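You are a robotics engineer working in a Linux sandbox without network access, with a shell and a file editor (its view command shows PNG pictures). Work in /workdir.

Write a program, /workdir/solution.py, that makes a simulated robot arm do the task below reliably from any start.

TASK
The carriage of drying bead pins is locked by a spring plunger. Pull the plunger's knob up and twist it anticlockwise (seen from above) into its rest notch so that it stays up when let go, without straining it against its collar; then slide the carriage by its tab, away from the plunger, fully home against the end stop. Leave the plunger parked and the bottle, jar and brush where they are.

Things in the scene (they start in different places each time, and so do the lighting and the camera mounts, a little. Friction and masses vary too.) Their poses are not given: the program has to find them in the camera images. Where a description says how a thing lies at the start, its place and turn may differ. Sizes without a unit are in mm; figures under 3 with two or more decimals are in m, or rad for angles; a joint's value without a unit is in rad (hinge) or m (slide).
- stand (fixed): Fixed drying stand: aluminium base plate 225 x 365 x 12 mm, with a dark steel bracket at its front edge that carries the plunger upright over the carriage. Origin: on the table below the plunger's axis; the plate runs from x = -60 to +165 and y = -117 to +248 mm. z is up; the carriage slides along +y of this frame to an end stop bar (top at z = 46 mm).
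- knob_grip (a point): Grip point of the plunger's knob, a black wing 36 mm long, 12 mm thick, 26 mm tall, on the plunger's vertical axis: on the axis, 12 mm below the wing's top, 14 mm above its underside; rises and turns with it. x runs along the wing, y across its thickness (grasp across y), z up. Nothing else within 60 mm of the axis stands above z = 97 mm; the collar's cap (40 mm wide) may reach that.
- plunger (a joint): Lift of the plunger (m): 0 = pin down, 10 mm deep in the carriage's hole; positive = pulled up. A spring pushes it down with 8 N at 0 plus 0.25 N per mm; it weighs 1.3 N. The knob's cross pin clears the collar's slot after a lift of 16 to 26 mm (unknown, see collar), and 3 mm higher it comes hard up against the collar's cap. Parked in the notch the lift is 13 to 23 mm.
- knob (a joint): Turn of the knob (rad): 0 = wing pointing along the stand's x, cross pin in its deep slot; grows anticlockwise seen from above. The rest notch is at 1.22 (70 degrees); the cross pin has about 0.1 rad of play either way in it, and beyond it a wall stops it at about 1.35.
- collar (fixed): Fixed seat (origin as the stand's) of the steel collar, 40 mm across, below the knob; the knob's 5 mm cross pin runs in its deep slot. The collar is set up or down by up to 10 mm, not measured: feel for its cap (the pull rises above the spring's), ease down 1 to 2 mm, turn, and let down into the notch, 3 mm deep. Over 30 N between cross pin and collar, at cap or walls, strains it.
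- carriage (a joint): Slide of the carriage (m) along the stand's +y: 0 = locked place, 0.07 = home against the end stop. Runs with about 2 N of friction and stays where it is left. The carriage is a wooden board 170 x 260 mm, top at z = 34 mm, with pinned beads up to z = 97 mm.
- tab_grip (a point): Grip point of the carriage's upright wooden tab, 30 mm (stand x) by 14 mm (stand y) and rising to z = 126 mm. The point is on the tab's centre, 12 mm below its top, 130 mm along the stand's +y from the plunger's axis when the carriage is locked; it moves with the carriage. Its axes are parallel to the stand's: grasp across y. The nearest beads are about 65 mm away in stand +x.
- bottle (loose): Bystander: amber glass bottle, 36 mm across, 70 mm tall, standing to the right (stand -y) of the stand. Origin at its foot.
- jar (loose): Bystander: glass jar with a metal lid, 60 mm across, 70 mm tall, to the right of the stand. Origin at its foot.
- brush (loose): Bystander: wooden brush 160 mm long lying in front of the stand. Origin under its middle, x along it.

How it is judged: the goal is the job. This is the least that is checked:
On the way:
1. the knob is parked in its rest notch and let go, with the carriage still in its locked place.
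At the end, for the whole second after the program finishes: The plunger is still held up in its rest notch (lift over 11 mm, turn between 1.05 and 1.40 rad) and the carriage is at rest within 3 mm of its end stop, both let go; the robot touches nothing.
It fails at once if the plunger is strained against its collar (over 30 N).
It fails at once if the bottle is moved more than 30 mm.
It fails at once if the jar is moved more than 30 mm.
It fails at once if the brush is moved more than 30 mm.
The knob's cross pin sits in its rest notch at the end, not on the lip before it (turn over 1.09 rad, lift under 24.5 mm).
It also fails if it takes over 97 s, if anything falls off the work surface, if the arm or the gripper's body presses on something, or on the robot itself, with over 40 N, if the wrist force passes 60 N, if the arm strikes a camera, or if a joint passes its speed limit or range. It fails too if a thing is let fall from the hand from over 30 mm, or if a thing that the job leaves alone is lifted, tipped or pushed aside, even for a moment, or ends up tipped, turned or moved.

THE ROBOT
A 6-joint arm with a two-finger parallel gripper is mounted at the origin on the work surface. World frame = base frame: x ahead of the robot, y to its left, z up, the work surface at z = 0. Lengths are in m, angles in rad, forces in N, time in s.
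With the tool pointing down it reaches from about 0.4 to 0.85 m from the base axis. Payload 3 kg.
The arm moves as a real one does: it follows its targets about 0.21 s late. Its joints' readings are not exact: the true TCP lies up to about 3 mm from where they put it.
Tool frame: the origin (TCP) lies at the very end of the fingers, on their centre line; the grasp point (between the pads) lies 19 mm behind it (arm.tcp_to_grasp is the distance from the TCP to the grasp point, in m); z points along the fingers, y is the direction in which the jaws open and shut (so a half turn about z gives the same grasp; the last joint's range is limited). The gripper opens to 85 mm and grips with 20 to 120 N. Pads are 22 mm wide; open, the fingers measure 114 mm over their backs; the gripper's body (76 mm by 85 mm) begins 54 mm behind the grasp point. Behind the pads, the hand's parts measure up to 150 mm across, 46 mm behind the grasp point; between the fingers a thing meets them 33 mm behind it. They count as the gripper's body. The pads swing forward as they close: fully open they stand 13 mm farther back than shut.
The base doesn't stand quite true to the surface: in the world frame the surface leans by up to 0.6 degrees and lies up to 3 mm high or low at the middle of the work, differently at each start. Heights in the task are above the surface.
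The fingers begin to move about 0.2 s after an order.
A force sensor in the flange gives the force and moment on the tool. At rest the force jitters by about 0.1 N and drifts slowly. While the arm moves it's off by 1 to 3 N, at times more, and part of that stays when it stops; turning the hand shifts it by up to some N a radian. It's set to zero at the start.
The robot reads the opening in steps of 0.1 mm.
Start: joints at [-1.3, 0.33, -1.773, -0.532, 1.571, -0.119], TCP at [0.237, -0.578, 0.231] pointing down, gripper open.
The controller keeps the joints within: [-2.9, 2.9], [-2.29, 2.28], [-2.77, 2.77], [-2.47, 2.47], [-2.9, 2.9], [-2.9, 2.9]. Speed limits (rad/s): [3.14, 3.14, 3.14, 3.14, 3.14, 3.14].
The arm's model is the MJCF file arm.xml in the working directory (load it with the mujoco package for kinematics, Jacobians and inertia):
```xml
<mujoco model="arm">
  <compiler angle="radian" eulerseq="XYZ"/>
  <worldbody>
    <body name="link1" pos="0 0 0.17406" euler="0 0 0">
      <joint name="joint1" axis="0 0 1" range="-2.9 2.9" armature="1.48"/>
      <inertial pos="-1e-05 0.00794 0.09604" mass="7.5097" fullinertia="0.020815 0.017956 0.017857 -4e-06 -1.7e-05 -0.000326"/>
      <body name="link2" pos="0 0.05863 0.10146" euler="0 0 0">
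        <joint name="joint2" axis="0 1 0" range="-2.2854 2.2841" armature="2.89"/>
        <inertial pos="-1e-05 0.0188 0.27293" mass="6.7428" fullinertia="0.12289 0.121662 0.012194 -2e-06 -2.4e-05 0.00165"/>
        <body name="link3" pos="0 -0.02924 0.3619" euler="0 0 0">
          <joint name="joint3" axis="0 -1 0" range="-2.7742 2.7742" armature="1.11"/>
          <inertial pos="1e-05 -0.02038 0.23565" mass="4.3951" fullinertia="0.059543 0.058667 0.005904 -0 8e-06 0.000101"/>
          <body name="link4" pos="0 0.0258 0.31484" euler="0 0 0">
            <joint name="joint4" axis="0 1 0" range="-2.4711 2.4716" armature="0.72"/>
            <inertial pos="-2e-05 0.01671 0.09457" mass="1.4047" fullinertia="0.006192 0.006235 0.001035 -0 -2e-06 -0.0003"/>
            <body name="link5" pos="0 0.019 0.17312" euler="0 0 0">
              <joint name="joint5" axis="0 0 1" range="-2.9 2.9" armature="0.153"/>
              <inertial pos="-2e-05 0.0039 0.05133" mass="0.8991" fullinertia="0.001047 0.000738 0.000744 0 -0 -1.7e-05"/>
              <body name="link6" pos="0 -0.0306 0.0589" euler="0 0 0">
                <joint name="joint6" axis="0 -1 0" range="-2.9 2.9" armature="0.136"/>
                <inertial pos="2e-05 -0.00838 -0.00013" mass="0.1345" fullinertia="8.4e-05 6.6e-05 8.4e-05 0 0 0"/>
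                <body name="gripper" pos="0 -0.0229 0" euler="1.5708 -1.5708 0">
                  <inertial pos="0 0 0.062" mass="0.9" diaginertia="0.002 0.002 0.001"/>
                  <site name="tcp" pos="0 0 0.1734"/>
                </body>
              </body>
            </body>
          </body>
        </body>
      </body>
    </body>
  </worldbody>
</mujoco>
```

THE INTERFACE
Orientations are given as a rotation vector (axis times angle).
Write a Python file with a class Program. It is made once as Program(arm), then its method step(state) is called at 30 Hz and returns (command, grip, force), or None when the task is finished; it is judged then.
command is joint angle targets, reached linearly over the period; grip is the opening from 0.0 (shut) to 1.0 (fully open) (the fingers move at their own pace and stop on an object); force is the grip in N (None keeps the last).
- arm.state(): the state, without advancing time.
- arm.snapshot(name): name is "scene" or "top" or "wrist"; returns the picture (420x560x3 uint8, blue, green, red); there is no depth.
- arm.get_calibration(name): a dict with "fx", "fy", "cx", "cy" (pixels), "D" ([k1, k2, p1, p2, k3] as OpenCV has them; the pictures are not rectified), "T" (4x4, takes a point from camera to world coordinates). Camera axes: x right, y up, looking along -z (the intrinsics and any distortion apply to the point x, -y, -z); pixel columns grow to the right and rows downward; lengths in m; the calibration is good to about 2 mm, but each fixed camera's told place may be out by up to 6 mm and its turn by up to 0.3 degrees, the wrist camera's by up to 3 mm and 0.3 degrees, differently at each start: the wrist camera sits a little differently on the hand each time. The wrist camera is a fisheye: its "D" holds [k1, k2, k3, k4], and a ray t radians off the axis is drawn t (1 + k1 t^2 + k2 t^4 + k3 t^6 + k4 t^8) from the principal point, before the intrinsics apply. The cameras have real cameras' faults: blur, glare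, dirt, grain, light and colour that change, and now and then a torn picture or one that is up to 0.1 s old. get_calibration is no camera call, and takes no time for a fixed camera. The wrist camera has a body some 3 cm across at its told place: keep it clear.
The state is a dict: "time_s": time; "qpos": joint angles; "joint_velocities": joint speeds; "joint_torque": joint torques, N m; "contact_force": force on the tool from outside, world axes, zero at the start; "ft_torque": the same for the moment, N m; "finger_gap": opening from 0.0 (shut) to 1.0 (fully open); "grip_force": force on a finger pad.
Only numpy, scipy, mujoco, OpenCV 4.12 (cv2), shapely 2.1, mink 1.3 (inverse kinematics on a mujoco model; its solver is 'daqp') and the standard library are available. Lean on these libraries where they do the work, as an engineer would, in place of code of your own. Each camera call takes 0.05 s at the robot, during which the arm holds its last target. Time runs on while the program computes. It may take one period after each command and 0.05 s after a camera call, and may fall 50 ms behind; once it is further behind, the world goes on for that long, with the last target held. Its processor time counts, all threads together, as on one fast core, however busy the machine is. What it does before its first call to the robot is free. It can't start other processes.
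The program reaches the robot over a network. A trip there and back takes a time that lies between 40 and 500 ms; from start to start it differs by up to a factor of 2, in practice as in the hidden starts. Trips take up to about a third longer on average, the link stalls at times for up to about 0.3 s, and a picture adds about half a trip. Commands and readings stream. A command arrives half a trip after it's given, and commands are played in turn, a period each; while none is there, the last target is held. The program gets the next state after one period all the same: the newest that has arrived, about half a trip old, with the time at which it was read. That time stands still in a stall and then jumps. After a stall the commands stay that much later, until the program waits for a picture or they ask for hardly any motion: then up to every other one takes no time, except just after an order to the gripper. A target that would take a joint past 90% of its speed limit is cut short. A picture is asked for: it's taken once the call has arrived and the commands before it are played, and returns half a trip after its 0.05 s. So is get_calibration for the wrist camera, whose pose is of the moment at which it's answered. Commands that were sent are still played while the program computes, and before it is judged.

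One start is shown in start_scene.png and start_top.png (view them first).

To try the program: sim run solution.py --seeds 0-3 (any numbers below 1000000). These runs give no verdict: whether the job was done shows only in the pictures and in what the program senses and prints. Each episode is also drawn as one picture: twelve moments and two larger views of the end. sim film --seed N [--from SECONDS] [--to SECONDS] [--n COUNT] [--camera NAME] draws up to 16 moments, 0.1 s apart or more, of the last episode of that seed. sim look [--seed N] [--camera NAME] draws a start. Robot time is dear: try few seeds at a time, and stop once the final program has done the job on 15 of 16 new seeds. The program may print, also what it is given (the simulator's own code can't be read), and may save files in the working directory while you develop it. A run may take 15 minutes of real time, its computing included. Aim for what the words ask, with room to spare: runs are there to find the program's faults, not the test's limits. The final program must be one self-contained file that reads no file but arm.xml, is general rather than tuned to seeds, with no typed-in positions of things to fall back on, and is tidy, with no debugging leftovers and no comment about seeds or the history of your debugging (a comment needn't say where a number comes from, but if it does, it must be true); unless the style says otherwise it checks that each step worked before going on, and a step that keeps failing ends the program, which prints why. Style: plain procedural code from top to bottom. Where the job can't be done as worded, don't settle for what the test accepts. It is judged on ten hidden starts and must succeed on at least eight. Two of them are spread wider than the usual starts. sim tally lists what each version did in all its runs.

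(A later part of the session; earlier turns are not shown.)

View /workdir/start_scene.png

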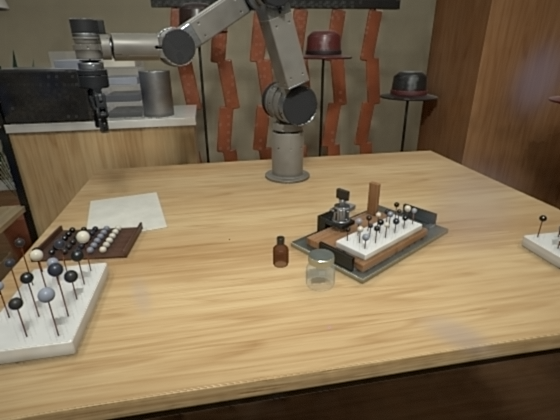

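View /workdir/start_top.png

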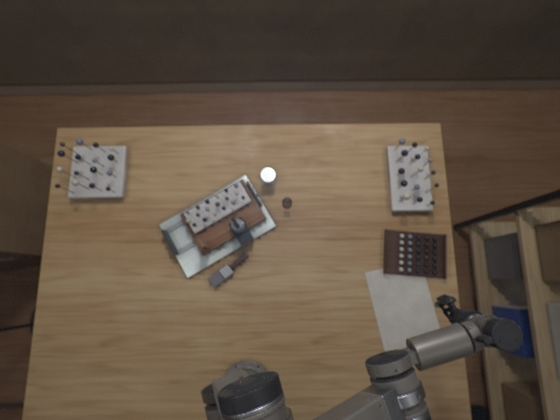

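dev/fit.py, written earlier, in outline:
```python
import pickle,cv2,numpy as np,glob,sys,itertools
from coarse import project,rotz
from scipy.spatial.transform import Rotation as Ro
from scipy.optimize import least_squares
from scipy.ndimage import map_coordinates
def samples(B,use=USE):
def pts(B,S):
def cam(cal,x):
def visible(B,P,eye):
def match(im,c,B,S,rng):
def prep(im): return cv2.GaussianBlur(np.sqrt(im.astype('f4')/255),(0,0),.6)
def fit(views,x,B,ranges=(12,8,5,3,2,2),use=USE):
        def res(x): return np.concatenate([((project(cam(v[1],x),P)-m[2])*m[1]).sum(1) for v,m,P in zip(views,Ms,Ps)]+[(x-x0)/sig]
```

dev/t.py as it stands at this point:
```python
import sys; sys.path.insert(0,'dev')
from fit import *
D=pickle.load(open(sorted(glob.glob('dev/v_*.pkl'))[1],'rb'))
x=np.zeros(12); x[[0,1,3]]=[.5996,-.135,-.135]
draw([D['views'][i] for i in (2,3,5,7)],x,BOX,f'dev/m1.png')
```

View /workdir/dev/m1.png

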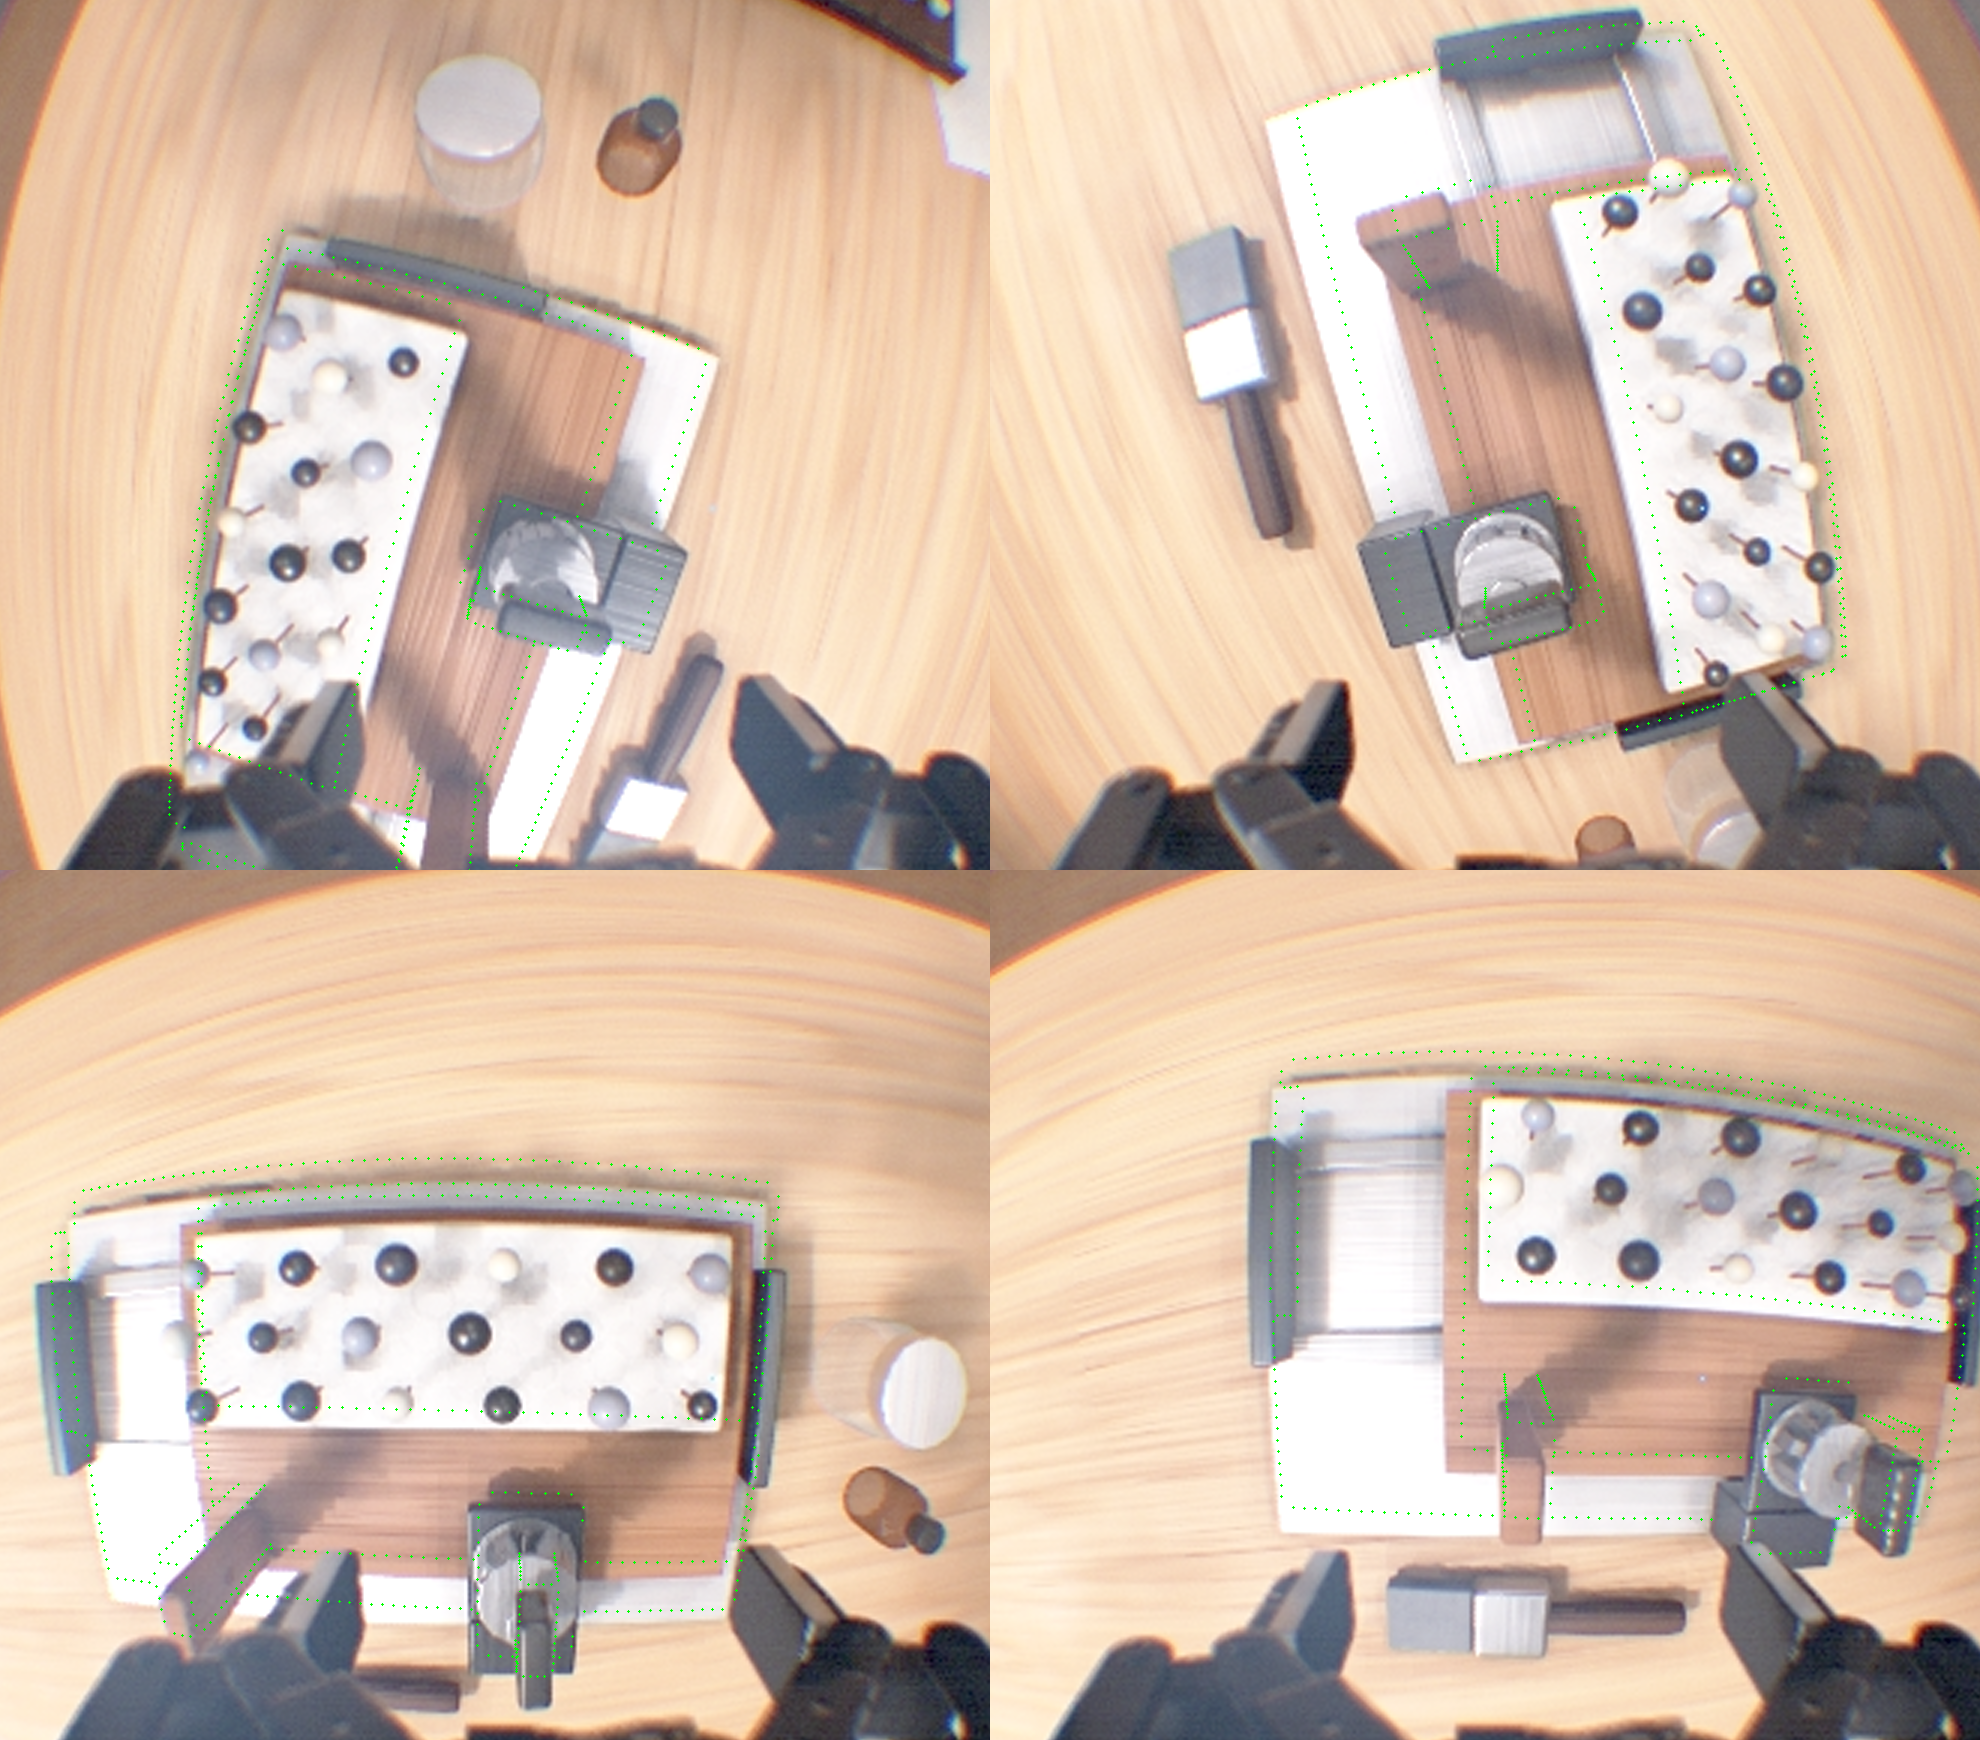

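```bash
cd /workdir; cat > dev/t.py <<'E'
import sys; sys.path.insert(0,'dev')
from fit import *
np.set_printoptions(precision=1,suppress=True,linewidth=200)
B=dict(plate=[-60,165,-117,248,0,12],carriage=[-20,150,-100,160,18,34],foam=[55,145,-90,150,34,48],
 bracket=[-60,24,-24,24,42,56],post=[-60,-26,-24,24,12,56],knob=[-18,18,-6,6,108,134],tab=[-15,15,123,137,34,126],stop=[20,120,232,244,12,46],back=[20,120,-115,-103,12,46],collar=[-17,17,-17,17,56,92])
USE=['plate','carriage','foam','bracket','knob','tab','stop','back']
Ds=[pickle.load(open(f,'rb')) for f in sorted(glob.glob('dev/v_*.pkl'))]
X=np.zeros((3,12))
for x,D in zip(X,Ds): x[[0,1,3]]=D['coarse'][1:]
X[1,[0,1,3]]=[.592,-.135,-.125]
free=[(n,i) for n in ('foam','bracket') for i in (0,1,2,3,5)]+[(n,i) for n in('carriage','stop','back') for i in range(4)]+[('knob',i) for i in range(6)]+[('tab',i) for i in (0,1,2,3,5)]
sig=np.array([.02,.02,.004,.1,.005,.005,.002,.002,.002,.003,.003,.003]); X0=X.copy()
ims=[[prep(v[0]) for v in D['views']] for D in Ds]
for it,r in enumerate((10,8,6,5,4,3,3,2,2,2)):
    S=samples(B,USE); g0=np.array([B[n][i] for n,i in free],float)
    Ms=[[match(im,cam(v[1],x),B,S,r) for im,v in zip(I,D['views'])] for I,D,x in zip(ims,Ds,X)]
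    def mk(g):
        b={k:list(v) for k,v in B.items()}
        for (n,i),a in zip(free,g): b[n][i]=a
        b['post'][0]=b['bracket'][0]; b['post'][2:4]=b['bracket'][2:4]; b['post'][5]=b['bracket'][5]-1
        return b
    def res(z):
        Xs=z[:36].reshape(3,12); b=mk(z[36:])
        e=np.concatenate([((project(cam(v[1],x),pts(b,m[0]))-m[2])*m[1]).sum(1) for D,x,MM in zip(Ds,Xs,Ms) for v,m in zip(D['views'],MM)])
        c=r/4; e=np.sign(e)*c*np.sqrt(np.log1p((e/c)**2))
        return np.r_[e,((Xs-X0)/sig).ravel()*(10 if it<3 else 2),(z[36:]-g0)*(10 if it<3 else .3)]
    s=least_squares(res,np.r_[X.ravel(),g0],x_scale=np.r_[np.tile(sig,3),g0*0+3],max_nfev=5); X=s.x[:36].reshape(3,12); B=mk(s.x[36:])
print(X*1e3); print({k:np.round(v,1).tolist() for k,v in B.items()})
pickle.dump((X,B),open('dev/geo.pkl','wb'))
for k in range(3): draw([Ds[k]['views'][i] for i in (2,3,5,7)],X[k],B,f'dev/m{k}.png')
E
time python dev/t.py
```

View /workdir/dev/m1.png

```text
[[ 557.4   57.5   -4.5  851.7    3.2    4.5    3.     0.2    1.2    0.8   -2.8   -6.9]
 [ 589.5 -132.8   -1.6 -125.4    3.2    3.2    0.5   -0.2    0.4    1.2   -4.5   -6.3]
 [ 607.   -86.7   -4.6 -254.9    1.     0.3    0.9    1.1    1.5   -0.9   -0.2   -5.4]]
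{'plate': [-60, 165, -117, 248, 0, 12], 'carriage': [-20.3, 142.1, -101.5, 160.6, 18.0, 34.0], 'foam': [57.7, 142.8, -85.6, 145.4, 34.0, 49.0], 'bracket': [-60.1, 22.9, -25.5, 24.2, 42.0, 57.5], 'post': [-60.1, -26.0, -25.5, 24.2, 12.0, 56.5], 'knob': [-16.9, 18.0, -6.0, 4.8, 108.3, 139.4], 'tab': [-14.1, 14.9, 125.1, 135.7, 34.0, 127.0], 'stop': [20.9, 130.8, 235.1, 245.0, 12.0, 46.0], 'back': [20.6, 112.6, -113.9, -104.0, 12.0, 46.0], 'collar': [-17, 17, -17, 17, 56, 92]}

real	0m38.283s
user	1m5.400s
sys	0m4.129s
```

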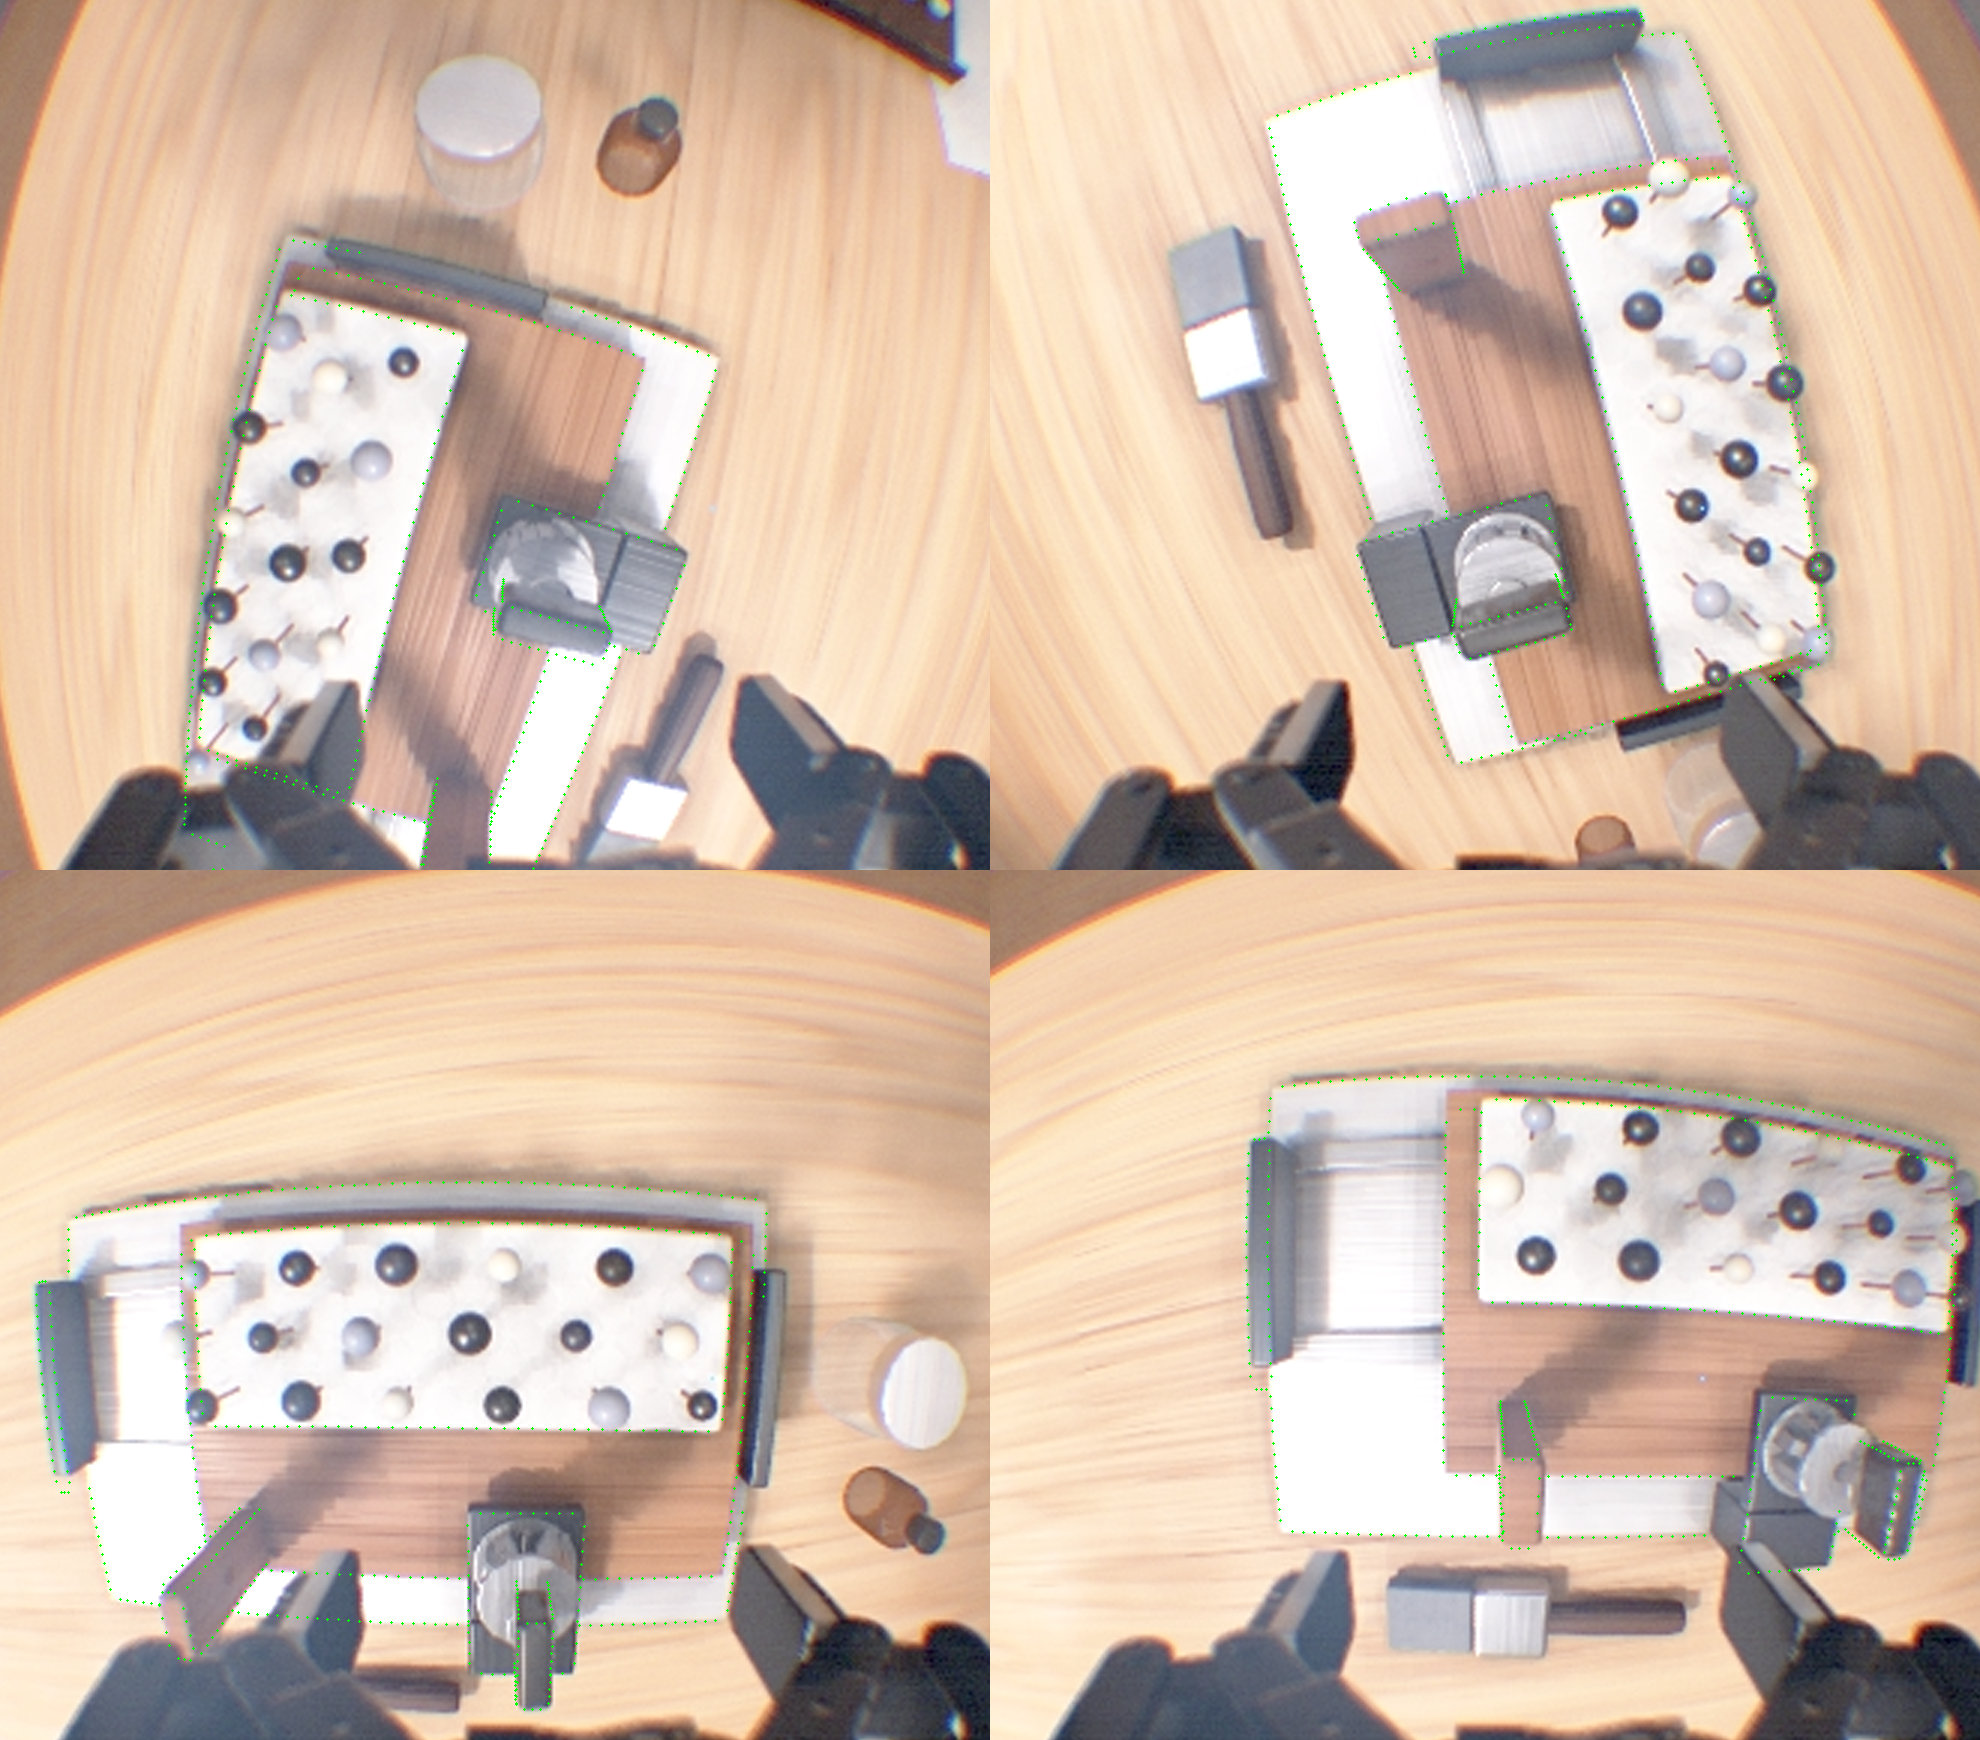

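```bash
cd /workdir; python - <<'E'
s=open('dev/t.py').read()
a=s.index("B=dict"); b=s.index("USE=")
s=s[:a]+"""B=dict(plate=[-60,165,-117,248,0,12],carriage=[-20,150,-100,160,18,34],foam=[57.5,142.5,-85,145,34,49],
 bracket=[-60,26,-25,25,42,56],post=[-60,-26,-25,25,12,55],knob=[-18,18,-6,6,112,138],tab=[-15,15,123,137,34,126],stop=[30,130,231,245,12,46],back=[20,130,-114,-102,12,46],collar=[-17,17,-17,17,56,92])
"""+s[b:]
s=s.replace("for it,r in enumerate((10,8,6,5,4,3,3,2,2,2)):","X=pickle.load(open('dev/geo.pkl','rb'))[0]\nfor it,r in enumerate((2,2,2,2,2,2,1.5,1.5,1.5),1):")
open('dev/t2.py','w').write(s)
E
python dev/t2.py
```

View /workdir/dev/m2.png

```text
[[ 557.3   57.5   -4.5  852.     2.6    4.5    3.1    0.3    1.2    0.5   -2.6   -6.8]
 [ 589.4 -132.7   -1.6 -126.     2.9    1.5    0.9   -0.2    0.4    1.4   -3.4   -6.2]
 [ 606.8  -86.5   -4.7 -255.6    1.5    1.8    0.8    1.     1.5   -0.2   -0.6   -5.1]]
{'plate': [-60, 165, -117, 248, 0, 12], 'carriage': [-20.2, 150.8, -101.6, 160.5, 18.0, 34.0], 'foam': [57.9, 143.0, -85.7, 145.3, 34.0, 49.2], 'bracket': [-59.7, 25.4, -25.6, 24.2, 42.0, 58.0], 'post': [-59.7, -26.0, -25.6, 24.2, 12.0, 57.0], 'knob': [-16.7, 18.0, -6.2, 4.9, 111.8, 139.6], 'tab': [-14.0, 15.0, 124.9, 135.5, 34.0, 127.1], 'stop': [30.2, 130.9, 235.1, 245.0, 12.0, 46.0], 'back': [20.0, 130.5, -114.0, -104.2, 12.0, 46.0], 'collar': [-17, 17, -17, 17, 56, 92]}
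```

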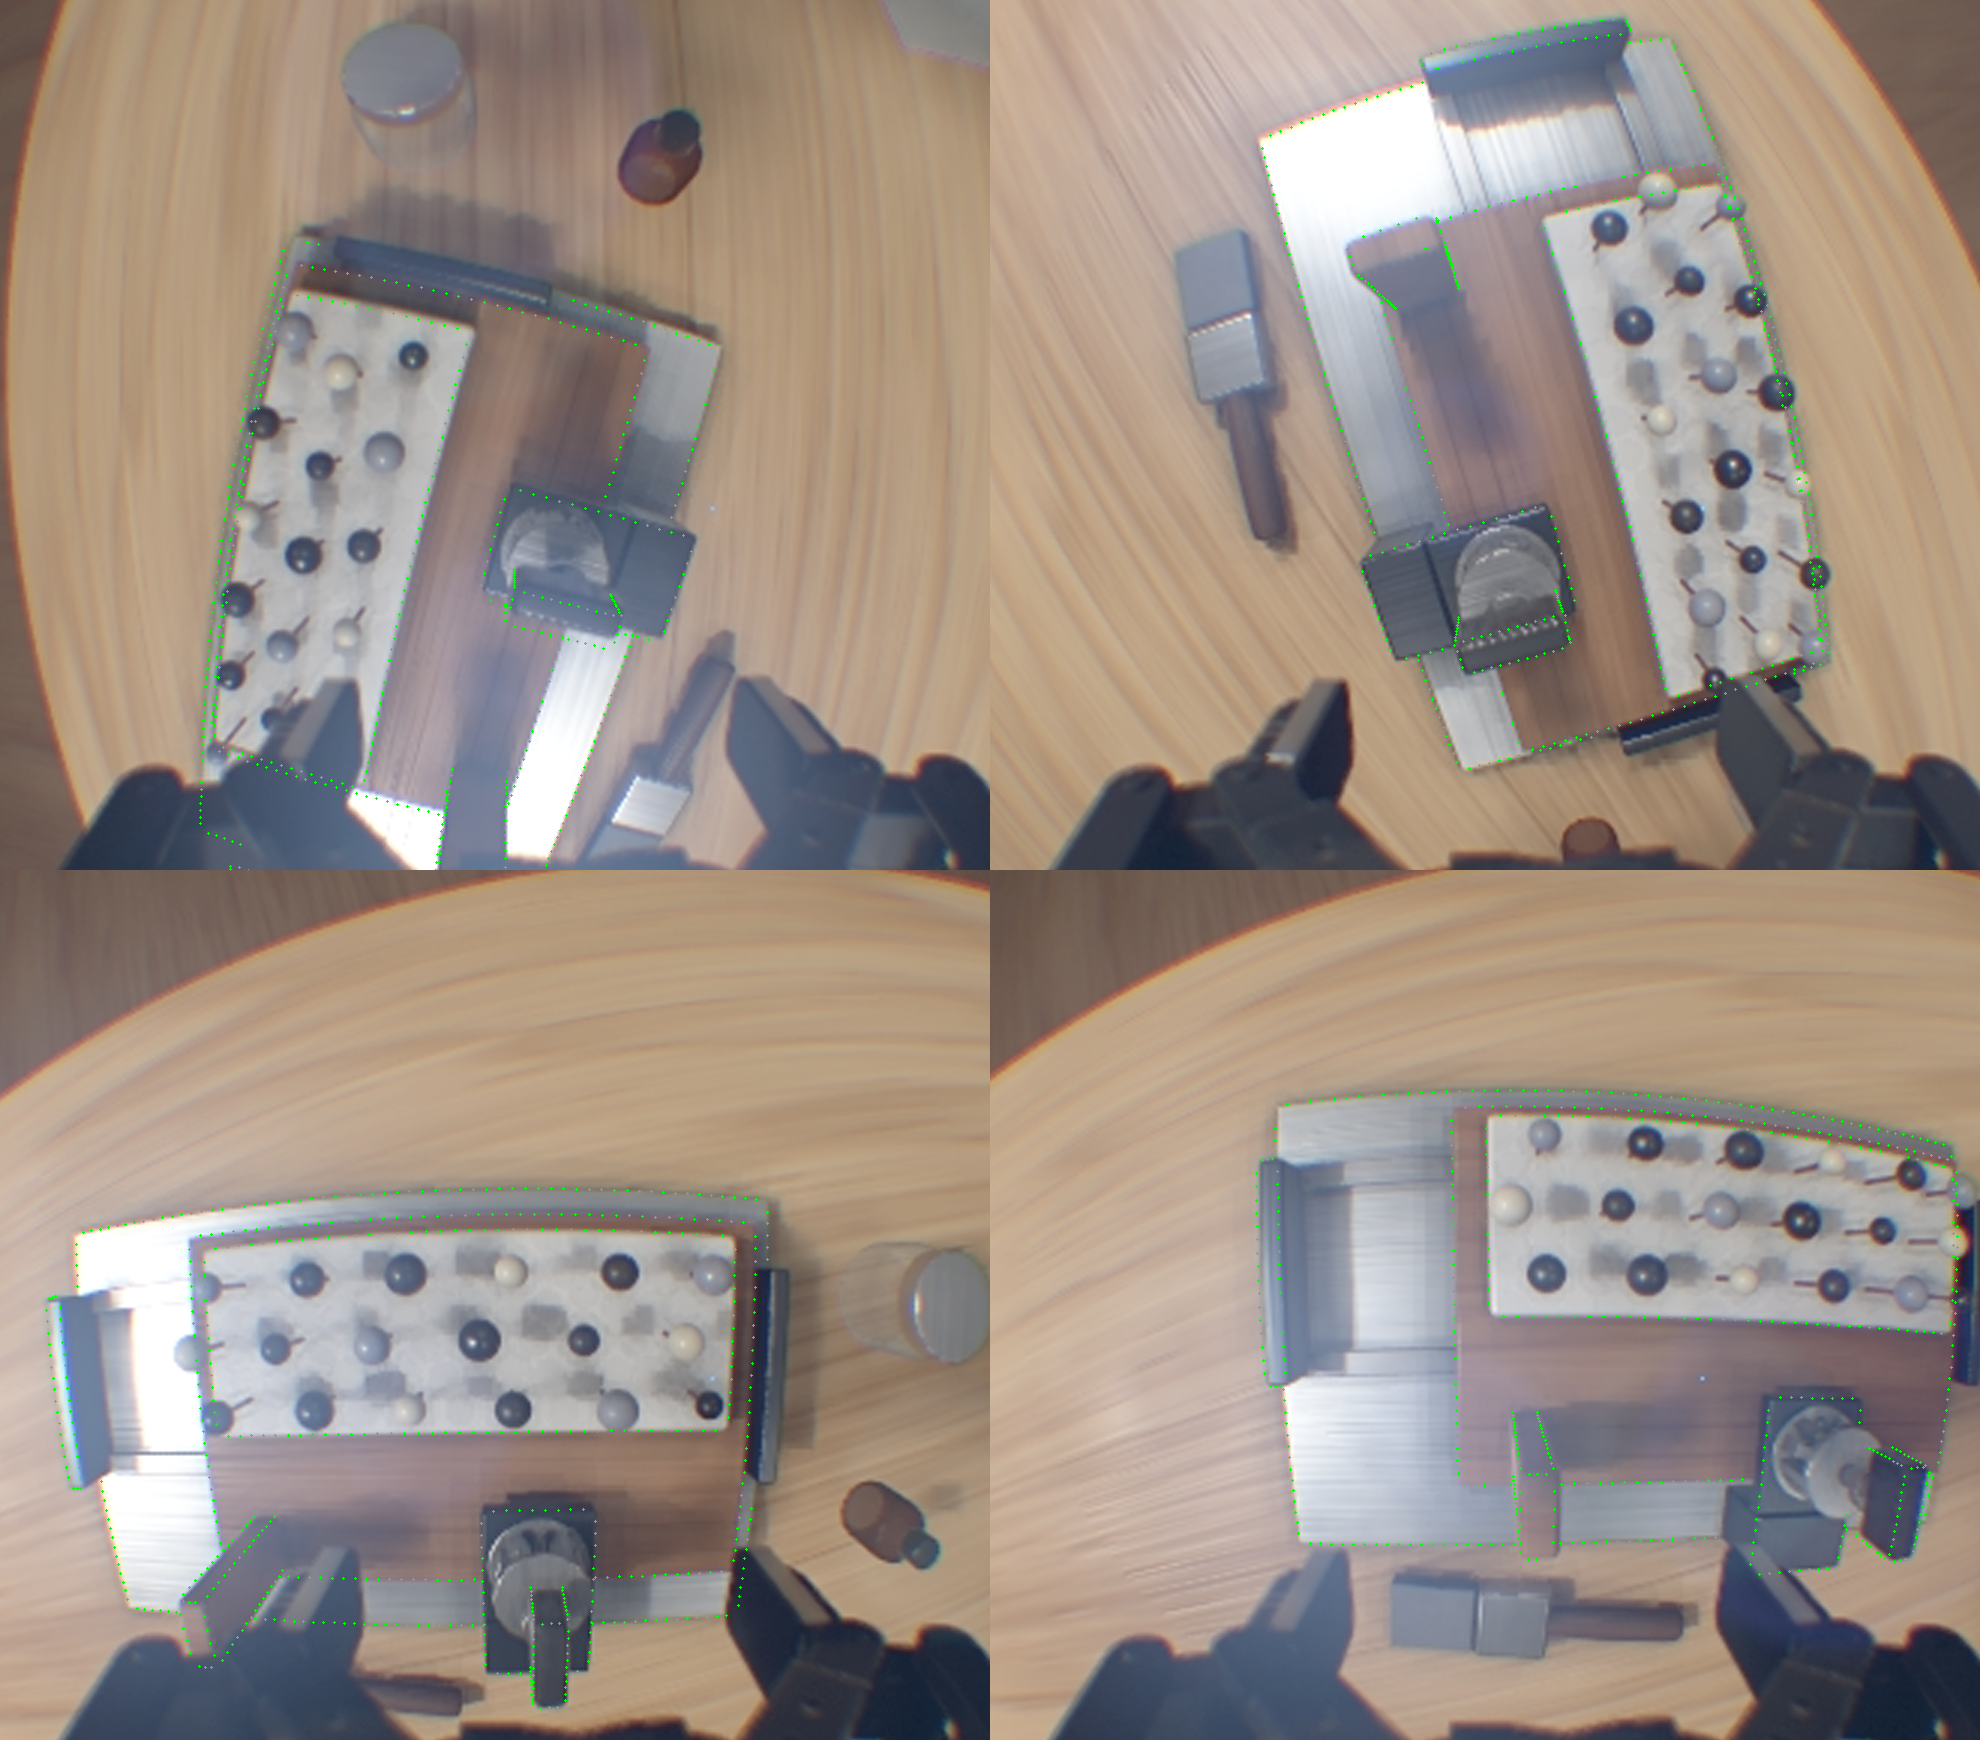

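```bash
cd /workdir; cat > solution.py <<'E'
"""Park the drying stand's spring plunger in its rest notch, then slide the carriage home.

The top camera finds the stand roughly. Wrist pictures taken at three headings of the hand
fix it precisely. The rest is done by feel, with the wrist's force sensor.

A pose is (x, y, z, heading) of the down-pointing TCP in the stand's frame. Every function
that moves the arm is a generator: it yields one command per period and gets the next state.
"""
import itertools
from types import SimpleNamespace

import cv2
import mink
import mujoco
import numpy as np
from scipy.optimize import least_squares
from scipy.spatial.transform import Rotation

DT = 1 / 30
MAX_GAP = 0.085

# The stand as boxes in its own frame: x from, x to, y from, y to, z from, z to, in mm.
# Sizes that the task leaves out were measured in wrist pictures.
PARTS = {
    "plate": (-60, 165, -117, 248, 0, 12),
    "carriage": (-20, 150, -101, 160, 18, 34),
    "pin bed": (58, 143, -85, 145, 34, 49),
    "end stop": (30, 131, 235, 245, 12, 46),
    "back stop": (20, 130, -114, -104, 12, 46),
    "bracket": (-60, 25, -25, 25, 42, 58),
    "tab": (-15, 15, 123, 137, 34, 126),
    "wing": (-18, 18, -6, 6, 112, 138),
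    "post": (-60, -26, -25, 25, 12, 57),
    "collar": (-17, 17, -17, 17, 58, 92),
}
ONLY_HIDING = ("post", "collar")
BOXES = {name: np.reshape(size, (3, 2)) / 1000 for name, size in PARTS.items()}

LOOK_Z = 0.185          # TCP heights above the surface
CLEAR_Z = 0.185
KNOB_Z = 0.109
TAB_Z = 0.097
TAB_Y = 0.130
WING_THICKNESS = 0.012
TAB_THICKNESS = 0.014
NOTCH_TURN = 1.22
SPRING_RATE = 250.0
CAP_LIFTS = (0.019, 0.029)
CAP_TO_NOTCH = 0.006
TRAVEL = 0.070


class Failure(Exception):
    """A step did not work; the message says why."""


# ---------------------------------------------------------------- geometry

def about_z(angle):
    return Rotation.from_rotvec([0, 0, angle]).as_matrix()


def transform(rotation, position):
    matrix = np.eye(4)
    matrix[:3, :3], matrix[:3, 3] = rotation, position
    return matrix


def project(cal, camera, points):
    """Pixels of n x 3 points seen by a camera whose pose is given in the points' frame."""
    rays = (points - camera[:3, 3]) @ camera[:3, :3] * [1, -1, -1]
    intrinsics = np.array([[cal["fx"], 0, cal["cx"]], [0, cal["fy"], cal["cy"]], [0, 0, 1]])
    lens = np.asarray(cal["D"], float)
    if len(lens) == 4:
        return cv2.fisheye.distortPoints((rays[:, :2] / rays[:, 2:])[None], intrinsics, lens)[0]
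    return cv2.projectPoints(rays, np.zeros(3), np.zeros(3), intrinsics, lens)[0][:, 0]


# ---------------------------------------------------------------- vision

def match_from_above(picture, cal):
    """Match a colour plan of the stand to the top picture. Returns score and (x, y, yaw)."""
    cell, half = 0.004, 57
    xs, ys = np.arange(0.10, 1.10, cell), np.arange(-0.65, 0.65, cell)
    grid = np.stack([*np.meshgrid(xs, ys), np.full((len(ys), len(xs)), 0.025)], axis=-1)
    pixels = project(cal, cal["T"], grid.reshape(-1, 3)).reshape(len(ys), len(xs), 2)
    plan = cv2.remap(cv2.GaussianBlur(picture, (0, 0), 0.7), pixels.astype(np.float32), None,
                     cv2.INTER_LINEAR, borderMode=cv2.BORDER_REPLICATE)
    blue, green, red = cv2.split(np.log(plan.astype(np.float32) + 10))

    def detail(layer):
        return layer - cv2.GaussianBlur(layer, (0, 0), 10)

    layers = detail(red - blue), detail(green)
    # Warmth and brightness of the parts against the wooden table.
    looks = {"plate": (-1, -0.15), "carriage": (0.4, -0.8), "pin bed": (-1, 0.2),
             "bracket": (-1, -1.2)}
    middle = BOXES["plate"][:2].mean(axis=1)
    offsets = np.stack(np.meshgrid(*[np.arange(-half, half + 1) * cell] * 2), axis=-1)
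    best = (-1.0, None)
    for yaw in np.radians(np.arange(-180, 180, 3)):
        turn = about_z(yaw)[:2, :2]
        local = offsets @ turn + middle
        template = np.zeros(local.shape, np.float32)
        for name, look in looks.items():
            template[((local > BOXES[name][:2, 0]) & (local < BOXES[name][:2, 1])).all(-1)] = look
        scores = sum(cv2.matchTemplate(layer, detail(part), cv2.TM_CCOEFF_NORMED)
                     for layer, part in zip(layers, cv2.split(template))) / 2
        _, score, _, (column, row) = cv2.minMaxLoc(scores)
        if score > best[0]:
            best = (score, (*([xs[column + half], ys[row + half]] - turn @ middle), yaw))
    return best


def edge_samples():
    """Points along the parts' top edges and the handles' upright edges, with directions."""
    points, directions = [], []
    for name, box in BOXES.items():
        if name in ONLY_HIDING:
            continue
        edges = [(0, [0, y, box[2, 1]]) for y in box[1]] + [(1, [x, 0, box[2, 1]]) for x in box[0]]
        if name in ("wing", "tab"):
            edges += [(2, [x, y, 0]) for x, y in itertools.product(box[0], box[1])]
        for axis, base in edges:
            count = max(3, int(np.ptp(box[axis]) / (0.003 if name == "wing" else 0.006)))
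            for along in np.linspace(*box[axis], count + 2)[1:-1]:
                points.append(base + along * np.eye(3)[axis])
                directions.append(np.eye(3)[axis])
    return np.array(points), np.array(directions)


def in_sight(points, eye):
    """Which points are not hidden from the eye by a part of the stand."""
    boxes = np.array(list(BOXES.values())) + [1e-4, -1e-4]
    crossings = (boxes - points[:, None, :, None]) / (eye - points)[:, None, :, None]
    enter, leave = crossings.min(-1).max(-1), crossings.max(-1).min(-1)
    return ~((enter < leave) & (leave > 0)).any(axis=1)


def find_edges(image, cal, camera, points, directions, reach):
    """Look across each visible model edge for the picture's edge, up to `reach` pixels away.

    Returns the model points, the edges' normals, the pixels found, and how many were sought.
    """
    pixels = project(cal, camera, points)
    tangents = project(cal, camera, points + 0.001 * directions) - pixels
    lengths = np.linalg.norm(tangents, axis=1)
    u, v = pixels.T
    clear_of_hand = (v < 238) | ((np.abs(u - 288) < 50) & (v < 290))
    keep = (in_sight(points, camera[:3, 3]) & clear_of_hand & (lengths > 0.25)
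            & (v > 10) & (u > 10) & (u < image.shape[1] - 10))
    points, pixels, tangents = points[keep], pixels[keep], tangents[keep] / lengths[keep, None]
    normals = tangents[:, ::-1] * [1, -1]

    steps = np.arange(-reach - 1, reach + 1.25, 0.5)
    across = pixels[:, None] + normals[:, None] * steps[:, None]
    profiles = sum(cv2.remap(image, (across + side * tangents[:, None]).astype(np.float32), None,
                             cv2.INTER_LINEAR) for side in (-1.5, 0, 1.5)) / 3
    slope = np.linalg.norm(profiles[:, 2:] - profiles[:, :-2], axis=-1)
    before, here, after, steps = slope[:, :-2], slope[:, 1:-1], slope[:, 2:], steps[2:-2]
    strength = here * (here > before) * (here >= after) * np.exp(-0.5 * (steps / reach) ** 2)
    peak = np.arange(len(points)), strength.argmax(axis=1)
    bend = np.minimum(before[peak] - 2 * here[peak] + after[peak], -1e-6)
    shift = steps[peak[1]] + 0.25 * (before[peak] - after[peak]) / bend
    found = strength[peak] > 0.03
    return points[found], normals[found], (pixels + normals * shift[:, None])[found], len(points)


def fit_stand(views, cal, rough):
    """Fit the stand's pose and the wrist camera's mounting error to (picture, camera) views.

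    Returns the stand's frame and, for each view, the share of its edges that fit.
    """
    points, directions = edge_samples()
    images = [cv2.GaussianBlur(np.sqrt(picture.astype(np.float32) / 255), (0, 0), 0.6)
              for picture, _ in views]
    # Unknowns: the stand's shift and turn from `rough`, then the camera's from its told place.
    spread = np.array([0.02, 0.02, 0.004, 0.005, 0.005, 0.1] + [0.002] * 3 + [0.003] * 3)

    def moved(six):
        return transform(Rotation.from_rotvec(six[3:]).as_matrix(), six[:3])

    def cameras(unknowns):
        to_stand, mount_error = np.linalg.inv(rough @ moved(unknowns[:6])), moved(unknowns[6:])
        return [to_stand @ camera @ mount_error for _, camera in views]

    def misses(unknowns, matches):
        return [((project(cal, camera, model) - pixels) * normals).sum(axis=1)
                for camera, (model, normals, pixels, _) in zip(cameras(unknowns), matches)]

    def residuals(unknowns, matches, reach):
        miss, scale = np.concatenate(misses(unknowns, matches)), reach / 4
        robust = np.sign(miss) * scale * np.sqrt(np.log1p((miss / scale) ** 2))
        return np.r_[robust, 0.5 * reach ** 2 * unknowns / spread]

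    unknowns = np.zeros(12)
    for reach in (16, 16, 12, 8, 6, 4, 3, 2, 2):
        matches = [find_edges(image, cal, camera, points, directions, reach)
                   for image, camera in zip(images, cameras(unknowns))]
        unknowns = least_squares(residuals, unknowns, args=(matches, reach), x_scale=spread,
                                 max_nfev=5).x
    shares = [np.sum(np.abs(miss) < 1) / match[3]
              for miss, match in zip(misses(unknowns, matches), matches)]
    return rough @ moved(unknowns[:6]), shares
E
cat > dev/t3.py <<'E'
import sys,pickle,glob,time; sys.path.insert(0,'.')
from solution import *
np.set_printoptions(precision=2,suppress=True,linewidth=200)
X,_=pickle.load(open('dev/geo.pkl','rb')); rng=np.random.default_rng(0)
for x,f in zip(X,sorted(glob.glob('dev/v_*.pkl'))):
    D=pickle.load(open(f,'rb')); t=time.process_time(); print(match_from_above(*D['top']),time.process_time()-t)
    ref=transform(about_z(x[3])@Rotation.from_rotvec([x[4],x[5],0]).as_matrix(),x[:3])
    for sub,n in (((2,3,4),8),((1,2,3),2),((1,2,3,4),1),(range(8),1)):
      for k in range(n):
        e=rng.normal(size=3)*[.012,.012,.04]*(k>0)
        t=time.process_time()
        F,sh=fit_stand([(D['views'][i][0],D['views'][i][1]['T']) for i in sub],D['views'][0][1],transform(about_z(x[3]+e[2]),[x[0]+e[0],x[1]+e[1],0]))
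        d=np.linalg.inv(ref)@F
        print(sub,e*1e3,(d@[0,0,.126,1]-[0,0,.126,1])[:3]*1e3,Rotation.from_matrix(d[:3,:3]).as_rotvec()*1e3,np.array(sh),round(time.process_time()-t,2))
E
OMP_NUM_THREADS=1 OPENBLAS_NUM_THREADS=1 python dev/t3.py
```

```text
(0.6371335983276367, (np.float64(0.5535466292349296), np.float64(0.06315684194593228), np.float64(0.8377580409572782))) 2.221618821
(2, 3, 4) [ 0. -0.  0.] [-0.89 -1.48  0.65] [ 0.8  -2.16  5.66] [0.72 0.77 0.47] 0.92
(2, 3, 4) [ 1.26 -6.43 14.46] [-0.91 -1.52  0.68] [ 0.77 -2.15  5.63] [0.71 0.76 0.48] 0.93
(2, 3, 4) [ 15.65  11.36 -28.15] [-0.91 -1.48  0.7 ] [ 0.62 -2.22  5.56] [0.72 0.77 0.47] 0.89
(2, 3, 4) [-15.19  -7.48   1.65] [-0.87 -1.38  0.62] [ 0.66 -2.1   5.6 ] [0.7  0.77 0.47] 0.84
(2, 3, 4) [-27.9   -2.63 -49.84] [-11.86   5.3    4.25] [ -2.12  -5.46 -58.38] [0.19 0.28 0.3 ] 0.77
(2, 3, 4) [ -8.79  -6.53 -12.65] [-0.94 -1.54  0.66] [ 0.95 -2.32  5.44] [0.71 0.76 0.47] 0.89
(2, 3, 4) [ 4.94 12.51 -5.14] [-0.77 -1.29  0.52] [ 0.84 -1.94  5.98] [0.68 0.77 0.48] 0.86
(2, 3, 4) [16.4  -7.98 14.06] [-0.98 -1.61  0.74] [ 1.01 -2.52  5.21] [0.72 0.76 0.47] 0.86
(1, 2, 3) [ 0.  0. -0.] [-0.64 -1.14  0.1 ] [-0.52 -2.6   6.67] [0.78 0.73 0.77] 0.9
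(1, 2, 3) [-11.06  -5.49   8.81] [-0.64 -1.16  0.08] [-0.38 -2.5   6.69] [0.78 0.72 0.77] 0.9
(1, 2, 3, 4) [-0. -0. -0.] [-0.12  0.35 -0.34] [ 1.33 -2.39  3.31] [0.76 0.55 0.78 0.79] 1.22
range(0, 8) [0. 0. 0.] [-0.1  -0.41  0.1 ] [2.06 0.19 1.15] [0.86 0.8  0.55 0.8  0.63 0.86 0.84 0.74] 2.26
(0.5516054630279541, (np.float64(0.5969409861491348), np.float64(-0.1376534398250696), np.float64(-0.10471975511965978))) 1.535913617000002
(2, 3, 4) [-0. -0.  0.] [-0.41 -1.28 -0.11] [ 4.13 -1.23  4.49] [0.71 0.71 0.78] 0.92
(2, 3, 4) [ 17.92 -15.11  60.56] [-0.43 -1.31 -0.12] [ 4.16 -1.38  4.72] [0.73 0.7  0.79] 0.92
(2, 3, 4) [16.15  9.38 10.58] [-0.42 -1.28 -0.11] [ 4.14 -1.31  4.56] [0.72 0.71 0.79] 0.92
(2, 3, 4) [-3.77 17.5  78.41] [-0.29  9.72 -0.48] [ 1.25 -2.97  6.29] [0.51 0.53 0.51] 0.88
(2, 3, 4) [21.62 15.78 14.3 ] [-0.27  9.67 -0.49] [ 1.35 -2.87  6.2 ] [0.5  0.53 0.51] 0.85
(2, 3, 4) [-14.5   -0.05  26.26] [-0.45 -1.31 -0.12] [ 4.27 -1.39  4.59] [0.73 0.7  0.79] 0.88
(2, 3, 4) [-15.46   4.74  17.19] [-0.43 -1.29 -0.11] [ 4.13 -1.28  4.52] [0.72 0.71 0.79] 0.9
(2, 3, 4) [  8.35 -14.21 -26.47] [-0.41 -1.28 -0.1 ] [ 4.08 -1.2   4.47] [0.72 0.71 0.79] 0.88
(1, 2, 3) [-0. -0.  0.] [ 0.06 -1.18 -0.46] [3.88 0.46 9.34] [0.79 0.65 0.72] 0.84
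(1, 2, 3) [ -5.95   3.95 -10.34] [-0.01 -1.29 -0.49] [4.23 0.13 9.29] [0.78 0.69 0.73] 0.84
(1, 2, 3, 4) [0. 0. 0.] [-0.35 -1.07 -0.12] [ 4.09 -1.61  5.47] [0.81 0.68 0.71 0.79] 1.09
range(0, 8) [-0.  0.  0.] [ 0.07 -0.43  0.22] [1.32 1.08 1.74] [0.84 0.82 0.6  0.67 0.8  0.9  0.76 0.8 ] 2.09
(0.6111680865287781, (np.float64(0.6123362466656093), np.float64(-0.08768014175405112), np.float64(-0.2617993877991494))) 1.1617111179999995
(2, 3, 4) [ 0. -0.  0.] [-0.6  -0.72  0.09] [ 0.96 -0.74  3.47] [0.62 0.71 0.81] 0.72
(2, 3, 4) [-15.85  -7.94  37.4 ] [-0.61 -0.72  0.1 ] [ 0.89 -0.78  3.57] [0.63 0.71 0.81] 0.68
(2, 3, 4) [ 0.59 24.03  7.54] [-0.64 10.99 -0.2 ] [-4.13 -1.05  1.92] [0.45 0.5  0.51] 0.62
(2, 3, 4) [ -7.6   -4.53 -43.65] [-0.6  -0.74  0.09] [ 1.04 -0.7   3.35] [0.62 0.71 0.81] 0.65
(2, 3, 4) [-15.33   7.56  23.25] [-0.61 -0.72  0.09] [ 0.89 -0.79  3.51] [0.63 0.7  0.81] 0.66
(2, 3, 4) [15.53 -9.06 67.56] [-0.6  -0.73  0.1 ] [ 0.99 -0.77  3.57] [0.62 0.71 0.81] 0.62
(2, 3, 4) [ -3.45  18.89 -17.31] [-0.61 -0.71  0.1 ] [ 0.9  -0.81  3.51] [0.62 0.71 0.81] 0.64
(2, 3, 4) [-8.83  3.   41.26] [-0.6  -0.73  0.09] [ 0.95 -0.78  3.57] [0.62 0.71 0.81] 0.63
(1, 2, 3) [ 0. -0. -0.] [-0.49 -0.77 -0.23] [-0.86 -1.63  4.21] [0.67 0.63 0.73] 0.62
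(1, 2, 3) [-16.82   6.03  39.59] [-0.49 -0.77 -0.23] [-0.91 -1.63  4.43] [0.66 0.63 0.73] 0.64
(1, 2, 3, 4) [-0. -0.  0.] [-0.56 -0.59  0.11] [-0.02 -1.55  2.49] [0.71 0.62 0.71 0.83] 0.83
range(0, 8) [-0. -0.  0.] [-0.34 -0.37  0.15] [ 0.77 -1.26  0.76] [0.82 0.7  0.48 0.73 0.8  0.82 0.85 0.71] 1.55
```

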